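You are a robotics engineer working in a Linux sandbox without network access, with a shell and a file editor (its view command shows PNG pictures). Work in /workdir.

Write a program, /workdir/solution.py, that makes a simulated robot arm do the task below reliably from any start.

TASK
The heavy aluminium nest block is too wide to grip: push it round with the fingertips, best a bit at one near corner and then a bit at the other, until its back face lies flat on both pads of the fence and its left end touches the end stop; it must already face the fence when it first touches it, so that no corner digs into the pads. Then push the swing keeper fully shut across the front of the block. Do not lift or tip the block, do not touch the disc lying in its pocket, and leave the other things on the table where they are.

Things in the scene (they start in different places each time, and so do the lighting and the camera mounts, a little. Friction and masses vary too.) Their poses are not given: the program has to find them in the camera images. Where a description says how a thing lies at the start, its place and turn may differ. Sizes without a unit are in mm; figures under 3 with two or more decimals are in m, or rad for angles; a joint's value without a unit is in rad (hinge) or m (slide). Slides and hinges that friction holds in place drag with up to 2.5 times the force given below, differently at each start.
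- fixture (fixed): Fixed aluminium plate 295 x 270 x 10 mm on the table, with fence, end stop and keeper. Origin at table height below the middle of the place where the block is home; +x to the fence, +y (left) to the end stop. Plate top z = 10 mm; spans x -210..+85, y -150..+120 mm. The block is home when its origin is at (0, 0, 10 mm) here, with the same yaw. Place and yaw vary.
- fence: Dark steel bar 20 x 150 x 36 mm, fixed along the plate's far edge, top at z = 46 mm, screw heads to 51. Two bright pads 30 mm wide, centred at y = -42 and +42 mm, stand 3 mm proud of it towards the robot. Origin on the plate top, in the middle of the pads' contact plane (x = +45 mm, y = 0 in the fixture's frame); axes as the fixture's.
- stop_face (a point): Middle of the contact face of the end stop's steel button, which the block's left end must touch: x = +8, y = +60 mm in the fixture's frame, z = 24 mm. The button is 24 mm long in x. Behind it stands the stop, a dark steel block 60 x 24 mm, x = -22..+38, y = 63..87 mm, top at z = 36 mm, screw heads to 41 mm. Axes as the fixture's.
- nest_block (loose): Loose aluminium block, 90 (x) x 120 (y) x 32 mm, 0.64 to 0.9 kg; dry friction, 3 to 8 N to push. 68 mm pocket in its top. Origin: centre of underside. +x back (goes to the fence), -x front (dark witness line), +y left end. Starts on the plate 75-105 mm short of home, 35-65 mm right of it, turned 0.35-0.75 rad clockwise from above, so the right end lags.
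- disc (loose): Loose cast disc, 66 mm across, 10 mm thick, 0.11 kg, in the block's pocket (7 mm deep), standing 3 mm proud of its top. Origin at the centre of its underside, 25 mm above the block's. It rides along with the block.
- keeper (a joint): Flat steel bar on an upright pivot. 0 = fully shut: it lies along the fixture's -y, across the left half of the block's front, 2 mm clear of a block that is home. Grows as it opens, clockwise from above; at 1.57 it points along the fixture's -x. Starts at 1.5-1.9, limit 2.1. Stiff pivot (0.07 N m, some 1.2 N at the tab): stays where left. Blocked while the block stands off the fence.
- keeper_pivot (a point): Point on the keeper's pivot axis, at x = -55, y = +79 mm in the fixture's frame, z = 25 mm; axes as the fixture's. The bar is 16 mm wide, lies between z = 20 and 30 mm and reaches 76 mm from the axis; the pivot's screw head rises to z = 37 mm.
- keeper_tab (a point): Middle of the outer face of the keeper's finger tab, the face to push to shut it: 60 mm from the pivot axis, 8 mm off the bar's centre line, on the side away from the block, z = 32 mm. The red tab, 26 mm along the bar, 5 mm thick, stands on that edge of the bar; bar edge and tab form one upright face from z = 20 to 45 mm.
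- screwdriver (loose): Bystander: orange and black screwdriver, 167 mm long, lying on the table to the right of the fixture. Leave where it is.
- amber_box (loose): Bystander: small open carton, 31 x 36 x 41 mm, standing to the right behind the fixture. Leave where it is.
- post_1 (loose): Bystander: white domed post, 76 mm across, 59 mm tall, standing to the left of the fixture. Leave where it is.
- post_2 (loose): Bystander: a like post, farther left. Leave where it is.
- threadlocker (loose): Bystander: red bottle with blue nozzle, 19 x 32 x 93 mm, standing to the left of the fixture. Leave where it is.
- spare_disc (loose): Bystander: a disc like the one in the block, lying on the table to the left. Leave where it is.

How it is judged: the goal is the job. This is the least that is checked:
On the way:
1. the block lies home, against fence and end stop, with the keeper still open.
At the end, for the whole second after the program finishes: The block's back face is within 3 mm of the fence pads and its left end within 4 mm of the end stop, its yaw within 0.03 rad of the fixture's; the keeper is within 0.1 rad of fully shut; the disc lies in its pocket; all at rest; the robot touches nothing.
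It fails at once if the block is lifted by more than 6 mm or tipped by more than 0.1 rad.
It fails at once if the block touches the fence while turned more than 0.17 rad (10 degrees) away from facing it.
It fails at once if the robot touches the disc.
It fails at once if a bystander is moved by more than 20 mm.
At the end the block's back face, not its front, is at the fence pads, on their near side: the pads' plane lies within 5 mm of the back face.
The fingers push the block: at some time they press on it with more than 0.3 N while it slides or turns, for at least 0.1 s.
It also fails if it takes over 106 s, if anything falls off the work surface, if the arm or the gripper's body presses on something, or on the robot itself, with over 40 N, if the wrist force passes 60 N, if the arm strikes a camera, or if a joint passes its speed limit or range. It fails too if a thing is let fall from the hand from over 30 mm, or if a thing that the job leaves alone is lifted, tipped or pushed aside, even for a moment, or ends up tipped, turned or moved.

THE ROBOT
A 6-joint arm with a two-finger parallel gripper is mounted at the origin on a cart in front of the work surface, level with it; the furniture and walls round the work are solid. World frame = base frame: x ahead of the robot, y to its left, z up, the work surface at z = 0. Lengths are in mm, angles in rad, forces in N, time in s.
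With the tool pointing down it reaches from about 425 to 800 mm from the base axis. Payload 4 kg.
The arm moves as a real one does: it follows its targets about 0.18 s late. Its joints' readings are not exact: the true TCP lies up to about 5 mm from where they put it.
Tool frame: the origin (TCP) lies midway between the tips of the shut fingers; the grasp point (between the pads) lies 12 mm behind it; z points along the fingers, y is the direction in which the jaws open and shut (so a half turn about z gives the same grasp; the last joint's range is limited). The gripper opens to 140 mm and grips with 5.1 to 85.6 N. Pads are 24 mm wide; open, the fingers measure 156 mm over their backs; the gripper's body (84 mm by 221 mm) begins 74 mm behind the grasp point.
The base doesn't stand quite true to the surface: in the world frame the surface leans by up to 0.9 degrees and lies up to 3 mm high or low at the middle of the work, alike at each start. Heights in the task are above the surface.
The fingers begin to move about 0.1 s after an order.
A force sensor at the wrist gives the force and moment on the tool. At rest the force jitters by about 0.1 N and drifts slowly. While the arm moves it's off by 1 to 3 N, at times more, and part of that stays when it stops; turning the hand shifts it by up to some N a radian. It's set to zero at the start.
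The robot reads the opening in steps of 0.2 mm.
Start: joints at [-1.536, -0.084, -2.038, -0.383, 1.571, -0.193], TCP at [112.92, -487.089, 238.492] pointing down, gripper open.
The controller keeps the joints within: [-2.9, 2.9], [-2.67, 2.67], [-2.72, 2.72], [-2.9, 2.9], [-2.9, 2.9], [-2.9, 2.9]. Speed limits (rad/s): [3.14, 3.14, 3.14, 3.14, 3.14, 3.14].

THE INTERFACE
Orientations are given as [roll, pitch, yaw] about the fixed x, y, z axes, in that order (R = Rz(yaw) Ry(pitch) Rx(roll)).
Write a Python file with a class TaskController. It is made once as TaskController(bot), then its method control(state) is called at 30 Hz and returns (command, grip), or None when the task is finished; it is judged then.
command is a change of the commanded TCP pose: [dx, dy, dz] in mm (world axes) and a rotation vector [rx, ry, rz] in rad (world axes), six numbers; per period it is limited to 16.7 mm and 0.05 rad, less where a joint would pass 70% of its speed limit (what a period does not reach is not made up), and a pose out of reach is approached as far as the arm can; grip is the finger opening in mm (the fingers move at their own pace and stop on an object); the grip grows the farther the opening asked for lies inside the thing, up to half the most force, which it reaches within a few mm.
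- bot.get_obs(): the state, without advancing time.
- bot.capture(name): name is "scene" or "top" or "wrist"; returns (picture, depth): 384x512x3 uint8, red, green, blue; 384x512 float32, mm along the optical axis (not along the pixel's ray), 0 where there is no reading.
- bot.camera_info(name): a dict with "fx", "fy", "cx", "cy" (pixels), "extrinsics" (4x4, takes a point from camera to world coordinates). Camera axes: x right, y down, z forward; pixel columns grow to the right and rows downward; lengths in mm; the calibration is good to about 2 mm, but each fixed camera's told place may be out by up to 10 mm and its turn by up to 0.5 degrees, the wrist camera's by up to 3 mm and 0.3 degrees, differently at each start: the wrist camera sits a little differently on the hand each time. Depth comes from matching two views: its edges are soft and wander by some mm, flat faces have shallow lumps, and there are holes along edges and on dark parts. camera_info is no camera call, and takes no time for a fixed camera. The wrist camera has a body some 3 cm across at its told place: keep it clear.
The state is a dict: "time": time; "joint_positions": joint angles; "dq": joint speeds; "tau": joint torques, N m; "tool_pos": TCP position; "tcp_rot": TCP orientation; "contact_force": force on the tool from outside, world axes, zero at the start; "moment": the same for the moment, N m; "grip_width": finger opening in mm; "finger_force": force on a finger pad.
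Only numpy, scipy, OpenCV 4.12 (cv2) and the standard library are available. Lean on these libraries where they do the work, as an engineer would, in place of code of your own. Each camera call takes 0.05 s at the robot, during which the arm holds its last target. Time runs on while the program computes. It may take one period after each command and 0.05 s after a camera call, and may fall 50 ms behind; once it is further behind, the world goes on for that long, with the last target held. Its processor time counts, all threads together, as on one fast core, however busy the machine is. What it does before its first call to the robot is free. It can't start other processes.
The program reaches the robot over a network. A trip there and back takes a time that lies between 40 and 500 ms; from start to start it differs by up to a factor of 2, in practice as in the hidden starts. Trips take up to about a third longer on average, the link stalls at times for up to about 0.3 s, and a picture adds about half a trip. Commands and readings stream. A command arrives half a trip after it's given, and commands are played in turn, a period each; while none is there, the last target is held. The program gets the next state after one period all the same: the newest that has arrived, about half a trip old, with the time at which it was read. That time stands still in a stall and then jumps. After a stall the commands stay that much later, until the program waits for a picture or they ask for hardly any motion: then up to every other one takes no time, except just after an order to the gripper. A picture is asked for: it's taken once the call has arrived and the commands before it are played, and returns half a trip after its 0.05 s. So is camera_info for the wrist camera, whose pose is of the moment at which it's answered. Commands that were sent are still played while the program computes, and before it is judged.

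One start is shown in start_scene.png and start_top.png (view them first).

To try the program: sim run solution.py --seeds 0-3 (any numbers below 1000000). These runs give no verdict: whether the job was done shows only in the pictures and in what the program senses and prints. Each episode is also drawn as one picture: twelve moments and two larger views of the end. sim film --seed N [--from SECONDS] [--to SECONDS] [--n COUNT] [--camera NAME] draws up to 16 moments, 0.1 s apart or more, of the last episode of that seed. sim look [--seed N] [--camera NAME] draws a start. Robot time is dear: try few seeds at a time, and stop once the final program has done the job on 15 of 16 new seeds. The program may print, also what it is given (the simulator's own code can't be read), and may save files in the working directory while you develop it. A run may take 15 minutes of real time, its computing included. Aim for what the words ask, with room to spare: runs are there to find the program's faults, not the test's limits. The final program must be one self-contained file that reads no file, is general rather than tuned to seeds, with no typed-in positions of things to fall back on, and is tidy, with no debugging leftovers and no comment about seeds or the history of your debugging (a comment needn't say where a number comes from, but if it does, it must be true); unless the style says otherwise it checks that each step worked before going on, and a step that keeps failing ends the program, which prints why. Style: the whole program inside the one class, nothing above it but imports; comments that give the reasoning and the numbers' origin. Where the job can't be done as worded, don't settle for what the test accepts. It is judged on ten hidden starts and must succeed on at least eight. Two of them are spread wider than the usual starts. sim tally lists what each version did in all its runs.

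View /workdir/start_scene.png

View /workdir/start_top.png

```bash
cd /workdir; ls -la; sim --help; sim run --help; sim look --help; sim film --help; python3 -V; nproc
```

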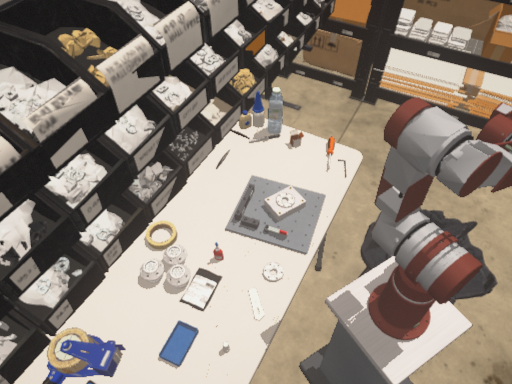

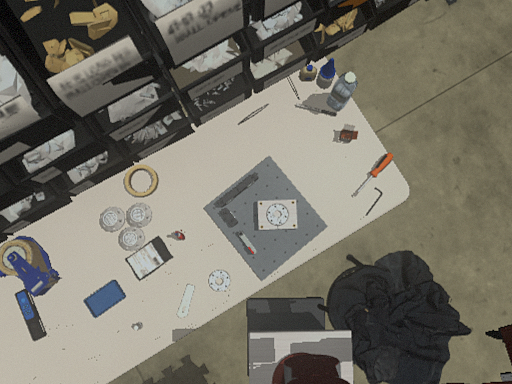

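```text
total 668
drwxr-xr-x  3 agent agent   4096 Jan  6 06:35 .
drwxr-xr-x 23 root  root    4096 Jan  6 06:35 ..
drwxr-xr-x  2 agent agent   4096 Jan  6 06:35 pics
-rw-r--r--  1 agent agent 312936 Jan  1  1970 start_scene.png
-rw-r--r--  1 agent agent 353846 Jan  1  1970 start_top.png
usage: sim [-h] {run,look,film,tally} ...

positional arguments:
  {run,look,film,tally}

options:
  -h, --help            show this help message and exit
usage: sim run [-h] [--seeds SEEDS] [--film] program

positional arguments:
  program

options:
  -h, --help     show this help message and exit
  --seeds SEEDS
  --film
usage: sim look [-h] [--seed SEED] [--camera CAMERA]

options:
  -h, --help       show this help message and exit
  --seed SEED
  --camera CAMERA
usage: sim film [-h] [--seed SEED] [--from START] [--to STOP] [--n N]
                [--camera CAMERA]

options:
  -h, --help       show this help message and exit
  --seed SEED
  --from START
  --to STOP
  --n N
  --camera CAMERA
Python 3.13.15
4
```

```bash
cd /workdir; mkdir -p d; cat > probe.py <<'E'
import numpy as np, pickle, time, os
class TaskController:
    def __init__(s,bot):
        s.bot=bot
    def control(s,st):
        out={'st':st}
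        for n in ('top','scene','wrist'):
            out[n]=(s.bot.capture(n),s.bot.camera_info(n)); print(n,s.bot.get_obs()['time'],out[n][1])
        print(st)
        k=len(os.listdir('/workdir/d'))
        pickle.dump(out,open(f'/workdir/d/p{k}.pkl','wb'))
        return None
E
sim run probe.py --seeds 0-3; ls d pics; python3 -c "import matplotlib; print(1)"
```

```text
seed 0: ran (2.07 s)
  peaks (forces smoothed over 0.04 s; joint_speed as a share of its limit): {'wrist_N': 0.08, 'joint_speed': 0.0}
  printed:
    top 0.1583 {'fx': 422.54779614396557, 'fy': 422.54779614396557, 'cx': 259.7631561482372, 'cy': 186.12305570173493, 'extrinsics': array([[-1.98192193e-04, -9.92236130e-01,  1.24368092e-01,
             4.24484952e+02],
           [-9.99999817e-01,  1.25536015e-04, -5.92039214e-04,
             1.40084630e+02],
           [ 5.71830024e-04, -1.24368186e-01, -9.92235974e-01,
             1.35787217e+03],
           [ 0.00000000e+00,  0.00000000e+00,  0.00000000e+00,
             1.00000000e+00]])}
    scene 0.375 {'fx': 400.1485355038622, 'fy': 400.1485355038622, 'cx': 258.2213614331144, 'cy': 191.85237030859912, 'extrinsics': array([[-5.87001193e-01, -6.09741802e-01,  5.32582889e-01,
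            -2.17576479e+02],
           [-8.09193695e-01,  4.62365948e-01, -3.62523510e-01,
             6.30143154e+02],
           [-2.52024541e-02, -6.43764449e-01, -7.64808584e-01,
             1.14789551e+03],
           [ 0.00000000e+00,  0.00000000e+00,  0.00000000e+00,
             1.00000000e+00]])}
    wrist 0.7083 {'fx': 372.1118925244623, 'fy': 372.1118925244623, 'cx': 251.7872075811897, 'cy': 190.97373985528827, 'extrinsics': array([[-9.74299293e-01, -2.18540955e-01, -5.45961389e-02,
             1.06849692e+02],
           [-2.25239870e-01,  9.42153441e-01,  2.48221462e-01,
            -5.59831975e+02],
           [-2.80861512e-03,  2.54139222e-01, -9.67163568e-01,
             4.12444953e+02],
           [ 0.00000000e+00,  0.00000000e+00,  0.00000000e+00,
             1.00000000e+00]])}
    {'time': 0.0, 'joint_positions': array([-1.53542168, -0.08378818, -2.04718055, -0.37858456,  1.57087147,
           -0.19253936]), 'dq': array([-0.00077203, -0.00025634, -0.00066513, -0.00144585, -0.00203492,
            0.0004227 ]), 'tau': array([-1.75569485e-01, -2.59255386e+01,  2.56949502e+01, -6.06299345e+00,
           -2.27851798e-02,  3.67619925e-03]), 'tool_pos': array([ 112.80833025, -482.31552528,  232.64611076]), 'tcp_rot': array([-3.1388376 ,  0.01373817, -1.34286392]), 'contact_force': array([0., 0., 0.]), 'moment': array([-5.10163017e-05, -7.17815664e-04,  4.34214160e-04]), 'finger_force': 0.0, 'grip_width': 140.41500000000002}
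seed 1: ran (2.07 s)
  peaks (forces smoothed over 0.04 s; joint_speed as a share of its limit): {'wrist_N': 0.08, 'joint_speed': 0.0}
  printed:
    top 0.1667 {'fx': 422.54779614396557, 'fy': 422.54779614396557, 'cx': 259.7631561482372, 'cy': 186.12305570173493, 'extrinsics': array([[-1.91062477e-02, -9.94777313e-01,  1.00264897e-01,
             4.19373973e+02],
           [-9.99816917e-01,  1.89055009e-02, -2.95204287e-03,
             1.30911589e+02],
           [ 1.04106718e-03, -1.00302942e-01, -9.94956399e-01,
             1.35016327e+03],
           [ 0.00000000e+00,  0.00000000e+00,  0.00000000e+00,
             1.00000000e+00]])}
    scene 0.375 {'fx': 400.1485355038622, 'fy': 400.1485355038622, 'cx': 258.2213614331144, 'cy': 191.85237030859912, 'extrinsics': array([[-5.47669893e-01, -6.30865951e-01,  5.49605167e-01,
            -1.99666480e+02],
           [-8.36614127e-01,  4.22006927e-01, -3.49266311e-01,
             6.49697454e+02],
           [-1.15969637e-02, -6.51090090e-01, -7.58911856e-01,
             1.14689276e+03],
           [ 0.00000000e+00,  0.00000000e+00,  0.00000000e+00,
             1.00000000e+00]])}
    wrist 0.725 {'fx': 372.1118925244623, 'fy': 372.1118925244623, 'cx': 251.7872075811897, 'cy': 190.97373985528827, 'extrinsics': array([[-9.74299654e-01, -2.18539248e-01, -5.45965362e-02,
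             1.06848853e+02],
           [-2.25238306e-01,  9.42152566e-01,  2.48226204e-01,
            -5.59831747e+02],
           [-2.80890132e-03,  2.54143936e-01, -9.67162328e-01,
             4.12441476e+02],
           [ 0.00000000e+00,  0.00000000e+00,  0.00000000e+00,
             1.00000000e+00]])}
    {'time': 0.0, 'joint_positions': array([-1.53540336, -0.08377139, -2.0472061 , -0.3786028 ,  1.57087665,
           -0.1924909 ]), 'dq': array([-0.00167166,  0.00037783, -0.00047325, -0.00095855,  0.00046847,
            0.00155782]), 'tau': array([-1.73598435e-01, -2.59374576e+01,  2.56994489e+01, -6.06164361e+00,
           -1.27411495e-02,  8.50473184e-03]), 'tool_pos': array([ 112.81829824, -482.30726999,  232.62892962]), 'tcp_rot': array([-3.13882858,  0.01376098, -1.34289401]), 'contact_force': array([0., 0., 0.]), 'moment': array([0.00831989, 0.00554627, 0.00313503]), 'finger_force': 0.0, 'grip_width': 140.41500000000002}
seed 2: ran (2.31 s)
  peaks (forces smoothed over 0.04 s; joint_speed as a share of its limit): {'wrist_N': 0.08, 'joint_speed': 0.0}
  printed:
    top 0.2417 {'fx': 422.54779614396557, 'fy': 422.54779614396557, 'cx': 259.7631561482372, 'cy': 186.12305570173493, 'extrinsics': array([[-2.98476252e-02, -9.91968922e-01,  1.22909633e-01,
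             4.08892957e+02],
           [-9.99518303e-01,  3.06659297e-02,  4.77099773e-03,
             1.21441102e+02],
           [-8.50181964e-03, -1.22708025e-01, -9.92406398e-01,
             1.38341119e+03],
           [ 0.00000000e+00,  0.00000000e+00,  0.00000000e+00,
             1.00000000e+00]])}
    scene 0.5083 {'fx': 400.1485355038622, 'fy': 400.1485355038622, 'cx': 258.2213614331144, 'cy': 191.85237030859912, 'extrinsics': array([[-5.55251409e-01, -6.31434342e-01,  5.41282315e-01,
            -2.23559114e+02],
           [-8.31641641e-01,  4.27995692e-01, -3.53824630e-01,
             6.33061538e+02],
           [-8.24947670e-03, -6.46614537e-01, -7.62772303e-01,
             1.15247820e+03],
           [ 0.00000000e+00,  0.00000000e+00,  0.00000000e+00,
             1.00000000e+00]])}
    wrist 0.925 {'fx': 372.1118925244623, 'fy': 372.1118925244623, 'cx': 251.7872075811897, 'cy': 190.97373985528827, 'extrinsics': array([[-9.74297951e-01, -2.18547493e-01, -5.45939284e-02,
             1.06852459e+02],
           [-2.25245607e-01,  9.42149970e-01,  2.48229433e-01,
            -5.59831768e+02],
           [-2.81425222e-03,  2.54146470e-01, -9.67161647e-01,
             4.12438917e+02],
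           [ 0.00000000e+00,  0.00000000e+00,  0.00000000e+00,
             1.00000000e+00]])}
    {'time': 0.0, 'joint_positions': array([-1.53537869, -0.08377076, -2.04719432, -0.37858627,  1.57085671,
           -0.1924762 ]), 'dq': array([-0.00183389, -0.00043441,  0.00146496, -0.00043502, -0.00016189,
           -0.00053389]), 'tau': array([-1.75536832e-01, -2.59454696e+01,  2.56945950e+01, -6.06317464e+00,
           -2.19604302e-02, -6.50686890e-03]), 'tool_pos': array([ 112.82500852, -482.30478737,  232.63097051]), 'tcp_rot': array([-3.13884732,  0.01377011, -1.34288402]), 'contact_force': array([0., 0., 0.]), 'moment': array([-0.00012772,  0.0012087 ,  0.00091147]), 'finger_force': 0.0, 'grip_width': 140.41500000000002}
seed 3: ran (2.39 s)
  peaks (forces smoothed over 0.04 s; joint_speed as a share of its limit): {'wrist_N': 0.08, 'joint_speed': 0.0}
  printed:
    top 0.2167 {'fx': 422.54779614396557, 'fy': 422.54779614396557, 'cx': 259.7631561482372, 'cy': 186.12305570173493, 'extrinsics': array([[-1.22892915e-02, -9.94112146e-01,  1.07656934e-01,
             4.23723578e+02],
           [-9.99920781e-01,  1.25108120e-02,  1.38246757e-03,
             1.21269816e+02],
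           [-2.72120347e-03, -1.07631416e-01, -9.94187142e-01,
             1.37759951e+03],
           [ 0.00000000e+00,  0.00000000e+00,  0.00000000e+00,
             1.00000000e+00]])}
    scene 0.5167 {'fx': 400.1485355038622, 'fy': 400.1485355038622, 'cx': 258.2213614331144, 'cy': 191.85237030859912, 'extrinsics': array([[-5.31830970e-01, -6.47870574e-01,  5.45361842e-01,
            -2.12740468e+02],
           [-8.46770515e-01,  3.97978600e-01, -3.52976951e-01,
             6.45636481e+02],
           [ 1.16410374e-02, -6.49520403e-01, -7.60255044e-01,
             1.15712870e+03],
           [ 0.00000000e+00,  0.00000000e+00,  0.00000000e+00,
             1.00000000e+00]])}
    wrist 1.0167 {'fx': 372.1118925244623, 'fy': 372.1118925244623, 'cx': 251.7872075811897, 'cy': 190.97373985528827, 'extrinsics': array([[-9.74298890e-01, -2.18543014e-01, -5.45950820e-02,
             1.06850467e+02],
           [-2.25241598e-01,  9.42153504e-01,  2.48219656e-01,
            -5.59832392e+02],
           [-2.80972400e-03,  2.54137219e-01, -9.67164091e-01,
             4.12445110e+02],
           [ 0.00000000e+00,  0.00000000e+00,  0.00000000e+00,
             1.00000000e+00]])}
    {'time': 0.0, 'joint_positions': array([-1.53539647, -0.08377406, -2.04721262, -0.37858835,  1.57090131,
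           -0.19250055]), 'dq': array([-0.00204814,  0.00079851,  0.00078004, -0.00017606, -0.00120717,
           -0.00022839]), 'tau': array([-1.83144282e-01, -2.59589306e+01,  2.56925473e+01, -6.05297733e+00,
           -1.76712824e-02, -1.26299021e-03]), 'tool_pos': array([ 112.82782535, -482.30014583,  232.62366116]), 'tcp_rot': array([-3.13880074,  0.01377419, -1.34287742]), 'contact_force': array([0., 0., 0.]), 'moment': array([-0.00654979,  0.00102588,  0.00499307]), 'finger_force': 0.0, 'grip_width': 140.41500000000002}
4 run
d:
p0.pkl
p1.pkl
p2.pkl
p3.pkl

pics:
Traceback (most recent call last):
  File "<string>", line 1, in <module>
    import matplotlib; print(1)
    ^^^^^^^^^^^^^^^^^
ModuleNotFoundError: No module named 'matplotlib'
```

```bash
cd /workdir; cat > v.py <<'E'
import numpy as np, pickle, cv2
def cloud(d,ci):
    v,u=np.mgrid[:384,:512]
    P=np.stack([(u-ci['cx'])/ci['fx']*d,(v-ci['cy'])/ci['fy']*d,d],-1)
    T=ci['extrinsics']; return P@T[:3,:3].T+T[:3,3]
if __name__=='__main__':
  rows=[]
  for k in range(4):
    o=pickle.load(open(f'd/p{k}.pkl','rb'))
    (im,d),ci=o['top']; P=cloud(d,ci)
    z=cv2.applyColorMap(np.clip((P[...,2]+15)*3.5,0,255).astype('u1'),cv2.COLORMAP_TURBO); z[d==0]=0
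    c=lambda a:cv2.resize(a[125:305,175:365],None,fx=2.5,fy=2.5,interpolation=cv2.INTER_CUBIC)
    rows.append(np.vstack([c(im[...,::-1]),c(z)]))
    print(P[215,277],P[240,270])
  cv2.imwrite('a.png',np.hstack(rows))
E
python3 v.py
```

View /workdir/a.png

```text
[462.25361568  73.13699149 -13.40086204] [382.56630106  97.19900682 -21.72687211]
[477.23237598  68.66966699  10.94698482] [397.07128538  92.07272417  -7.54319547]
[499.70058009  85.05190466  26.86453045] [421.58928051 106.70716582   1.26949052]
[482.65892541  75.03867261  13.30297868] [402.99542742 100.10868287  -1.22474687]
```

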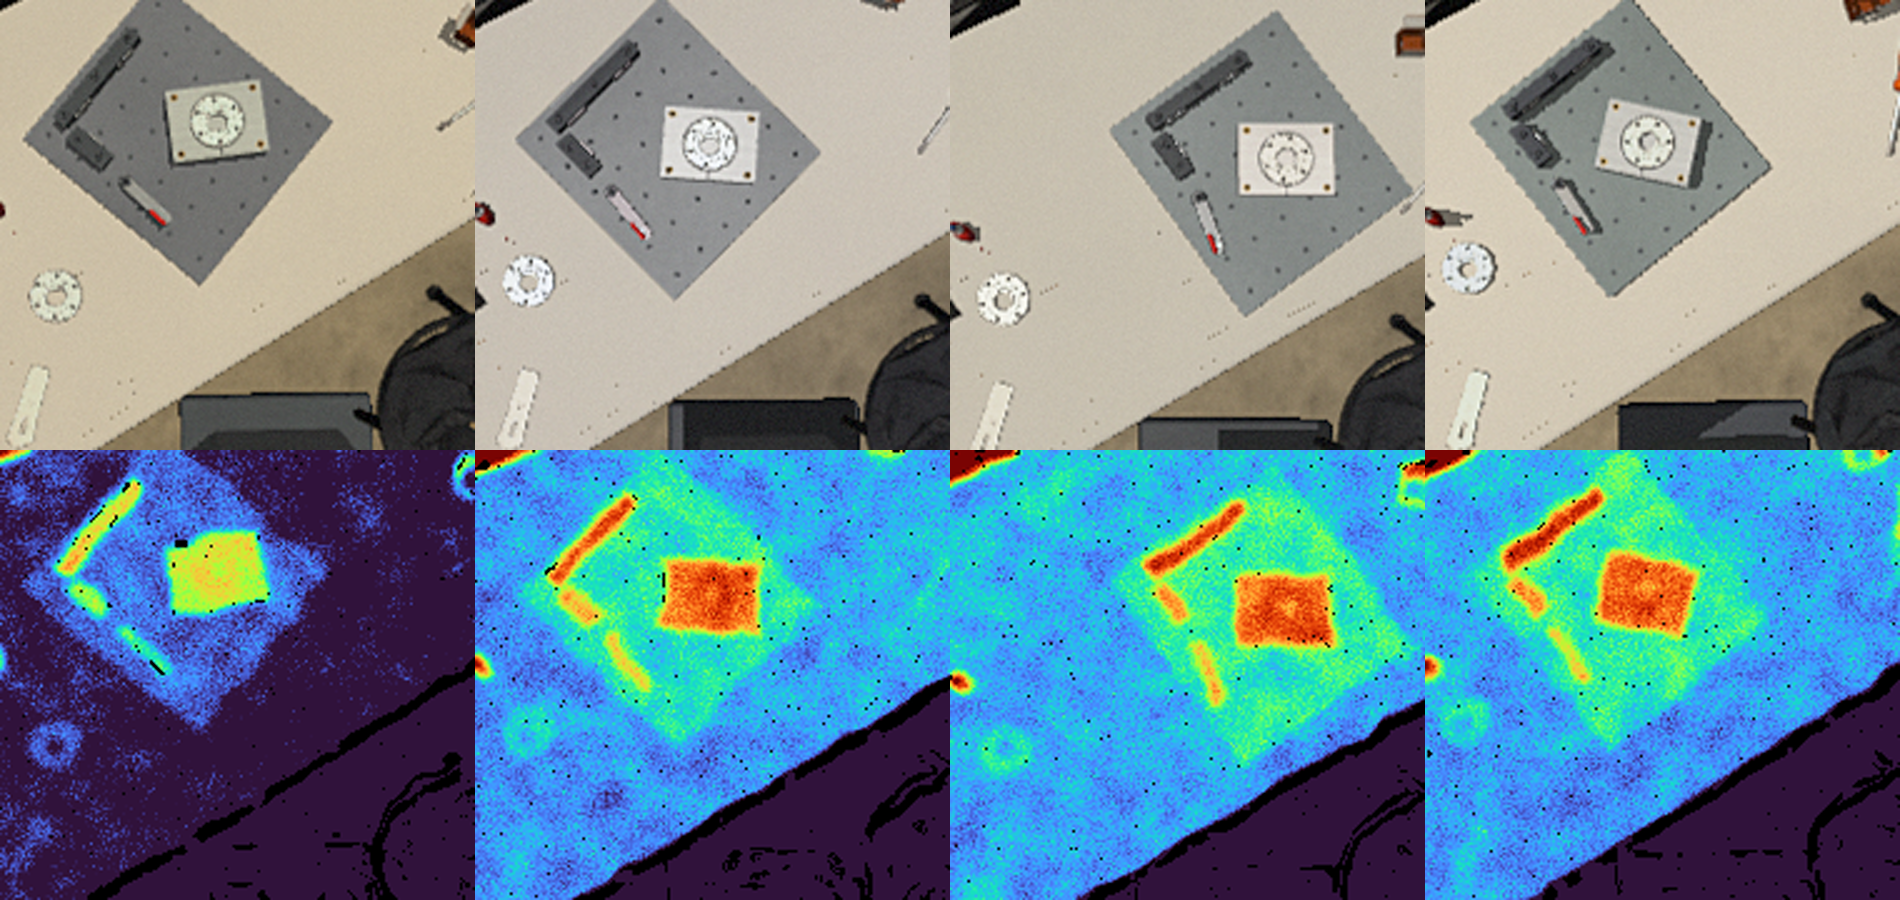

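```bash
cd /workdir; cat > co.py <<'E'
import numpy as np, pickle, cv2, time
from v import cloud
def coarse(d,ci,dbg=None):
    P=cloud(d,ci); C=ci['extrinsics'][:3,3]
    r=np.hypot(P[...,0],P[...,1])
    Q=P[(d>0)&(r>250)&(r<950)&(P[...,0]>150)&(abs(P[...,2])<120)]
    h,e=np.histogram(Q[:,2],np.arange(-120,121,4)); co=np.array([0,0,e[h.argmax()]+2])
    A=np.c_[Q[:,:2],np.ones(len(Q))]
    for tol in (15,10,6,5):
        m=abs(Q[:,2]-A@co)<tol; co=np.linalg.lstsq(A[m],Q[m,2],rcond=None)[0]
    hz=Q[:,2]-A@co
    s=C[2]/(C[2]-np.median(A[m]@co))
    xy=C[:2]+(Q[:,:2]-C[:2])*s
    g=5.; o=np.array([100,-800.]); n=(180,320)
    ij=np.round((xy-o)/g).astype(int); ok=(ij>=0).all(1)&(ij<n).all(1)
    S=np.zeros(n,'f4');N=np.zeros(n,'f4')
    np.add.at(S,tuple(ij[ok].T),np.clip(hz[ok],-5,55));np.add.at(N,tuple(ij[ok].T),1)
    H=S/np.maximum(N,1)
    k=52; X,Y=np.mgrid[-k:k+1,-k:k+1]*g
    best=[]
    for yaw in np.arange(-np.pi,np.pi,.06):
        x=X*np.cos(yaw)+Y*np.sin(yaw); y=-X*np.sin(yaw)+Y*np.cos(yaw)
        box=lambda a,b,c,d:(x>=a)&(x<=b)&(y>=c)&(y<=d)
        T=np.zeros(X.shape,'f4'); T[box(-210,85,-150,120)]=10;T[box(46,68,-75,75)]=46;T[box(-22,38,62,87)]=36
        T[box(-130,-47,73,90)]=25
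        W=(box(-230,105,-170,140)&(np.hypot(x+90,y+50)>100)).astype('f4')
        T[np.hypot(x+90,y+50)<35]=42; W[np.hypot(x+90,y+50)<30]=1
        e=cv2.matchTemplate(H*H,W,cv2.TM_CCORR)-2*cv2.matchTemplate(H,W*T,cv2.TM_CCORR)+(W*T*T).sum()
        e/=(W*T*T).sum()
        i=np.unravel_index(e.argmin(),e.shape); best.append((e[i],*(o+(np.array(i)+k)*g),yaw))
    best.sort(); return best
if __name__=='__main__':
  for k in range(4):
    o=pickle.load(open(f'd/p{k}.pkl','rb'))
    (im,d),ci=o['top']; t=time.time(); b=coarse(d,ci); print(np.round(b[0],3),np.round([x for x in b if abs(x[3]-b[0][3])>.5][0],2),time.time()-t)
  cv2.imwrite('a.png',o['wrist'][0][0][...,::-1])
E
python3 co.py
python3 - <<'E'
s=open('/workdir/co.py').read().split("if __name__")[0].replace('from v import cloud',open('/workdir/v.py').read().split("if __name__")[0])
s+='''
import os
from scipy.spatial.transform import Rotation as Ro
class TaskController:
    def __init__(s,bot): s.bot=bot; s.g=None; s.log=[]; s.shots=[]; s.grip=0
    def control(s,st):
        s.st=st
        if s.g is None: s.g=s.run()
        c=next(s.g,None)
        if c is None:
            k=len(os.listdir('/workdir/d')); pickle.dump((s.log,s.shots,s.b),open(f'/workdir/d/q{k}.pkl','wb')); return None
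        s.log.append((st,s.p.copy()))
        return c,s.grip
    def move(s,p,yaw,T,polar=False):
        R1=Ro.from_euler('xyz',[np.pi,0,yaw]); rv=(R1*s.R.inv()).as_rotvec(); p0=s.p.copy(); n=int(T*30); u0=0
        for i in range(1,n+1):
            t=i/n; u=t*t*(3-2*t)
            q=p0+(p-p0)*u
            if polar:
                a=np.arctan2(p0[1],p0[0])*(1-u)+u*np.arctan2(p[1],p[0]); r=np.hypot(*p0[:2])*(1-u)+u*np.hypot(*p[:2]); q[:2]=r*np.cos(a),r*np.sin(a)
            d=q-s.p; s.p=q
            yield np.r_[d,rv*(u-u0)]; u0=u
        s.R=R1
    def wait(s,T):
        for i in range(int(T*30)): yield np.zeros(6)
    def shot(s):
        yield from s.wait(.8)
        s.shots.append((s.bot.capture('wrist'),s.bot.camera_info('wrist'),s.bot.get_obs()))
        o=s.shots[-1][2]; print(o['time'],(o['tool_pos']-s.p).round(2),o['tcp_rot'].round(4),o['contact_force'].round(2),o['joint_positions'].round(2),o['grip_width'])
    def run(s):
        s.p=s.st['tool_pos'].copy(); s.R=Ro.from_euler('xyz',s.st['tcp_rot'])
        im,d=s.bot.capture('top'); b=coarse(d,s.bot.camera_info('top'))[0]; s.b=b
        yaw=b[3]; W=lambda x,y,z:np.array([b[1]+x*np.cos(yaw)-y*np.sin(yaw),b[2]+x*np.sin(yaw)+y*np.cos(yaw),z])
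        yield from s.move(W(-80,-15,260),yaw,3.5,True); yield from s.shot()
        yield from s.move(W(-80,-15,170),yaw,1); yield from s.shot()
        yield from s.move(W(-80,-15,100),yaw,1); yield from s.shot()
        yield from s.move(W(-150,-50,70),yaw-.5,1); yield from s.shot()
        s.grip=80
        yield from s.wait(1); yield from s.shot()
        s.grip=0
        yield from s.move(W(-190,-10,70),yaw-.5,1);
        yield from s.move(W(-190,-10,30),yaw-.5,1); yield from s.shot()
        s.shots.append((s.bot.capture('scene'),s.bot.camera_info('scene'),s.bot.get_obs()))
        s.shots.append((s.bot.capture('top'),s.bot.camera_info('top'),s.bot.get_obs()))
'''
open('/workdir/probe2.py','w').write(s)
E
```

View /workdir/a.png

```text
[1.03e-01 6.15e+02 2.25e+02 8.78e-01] [4.60e-01 6.30e+02 2.15e+02 3.40e-01] 0.24723601341247559
[1.00e-01 6.15e+02 2.05e+02 7.58e-01] [4.60e-01 5.05e+02 1.40e+02 2.32e+00] 0.22092509269714355
[1.16e-01 6.25e+02 6.50e+01 5.78e-01] [4.40e-01 5.05e+02 1.50e+01 2.20e+00] 0.22362327575683594
[1.18e-01 6.30e+02 2.00e+02 6.38e-01] [4.6e-01 5.1e+02 1.5e+02 2.2e+00] 0.22295641899108887
```

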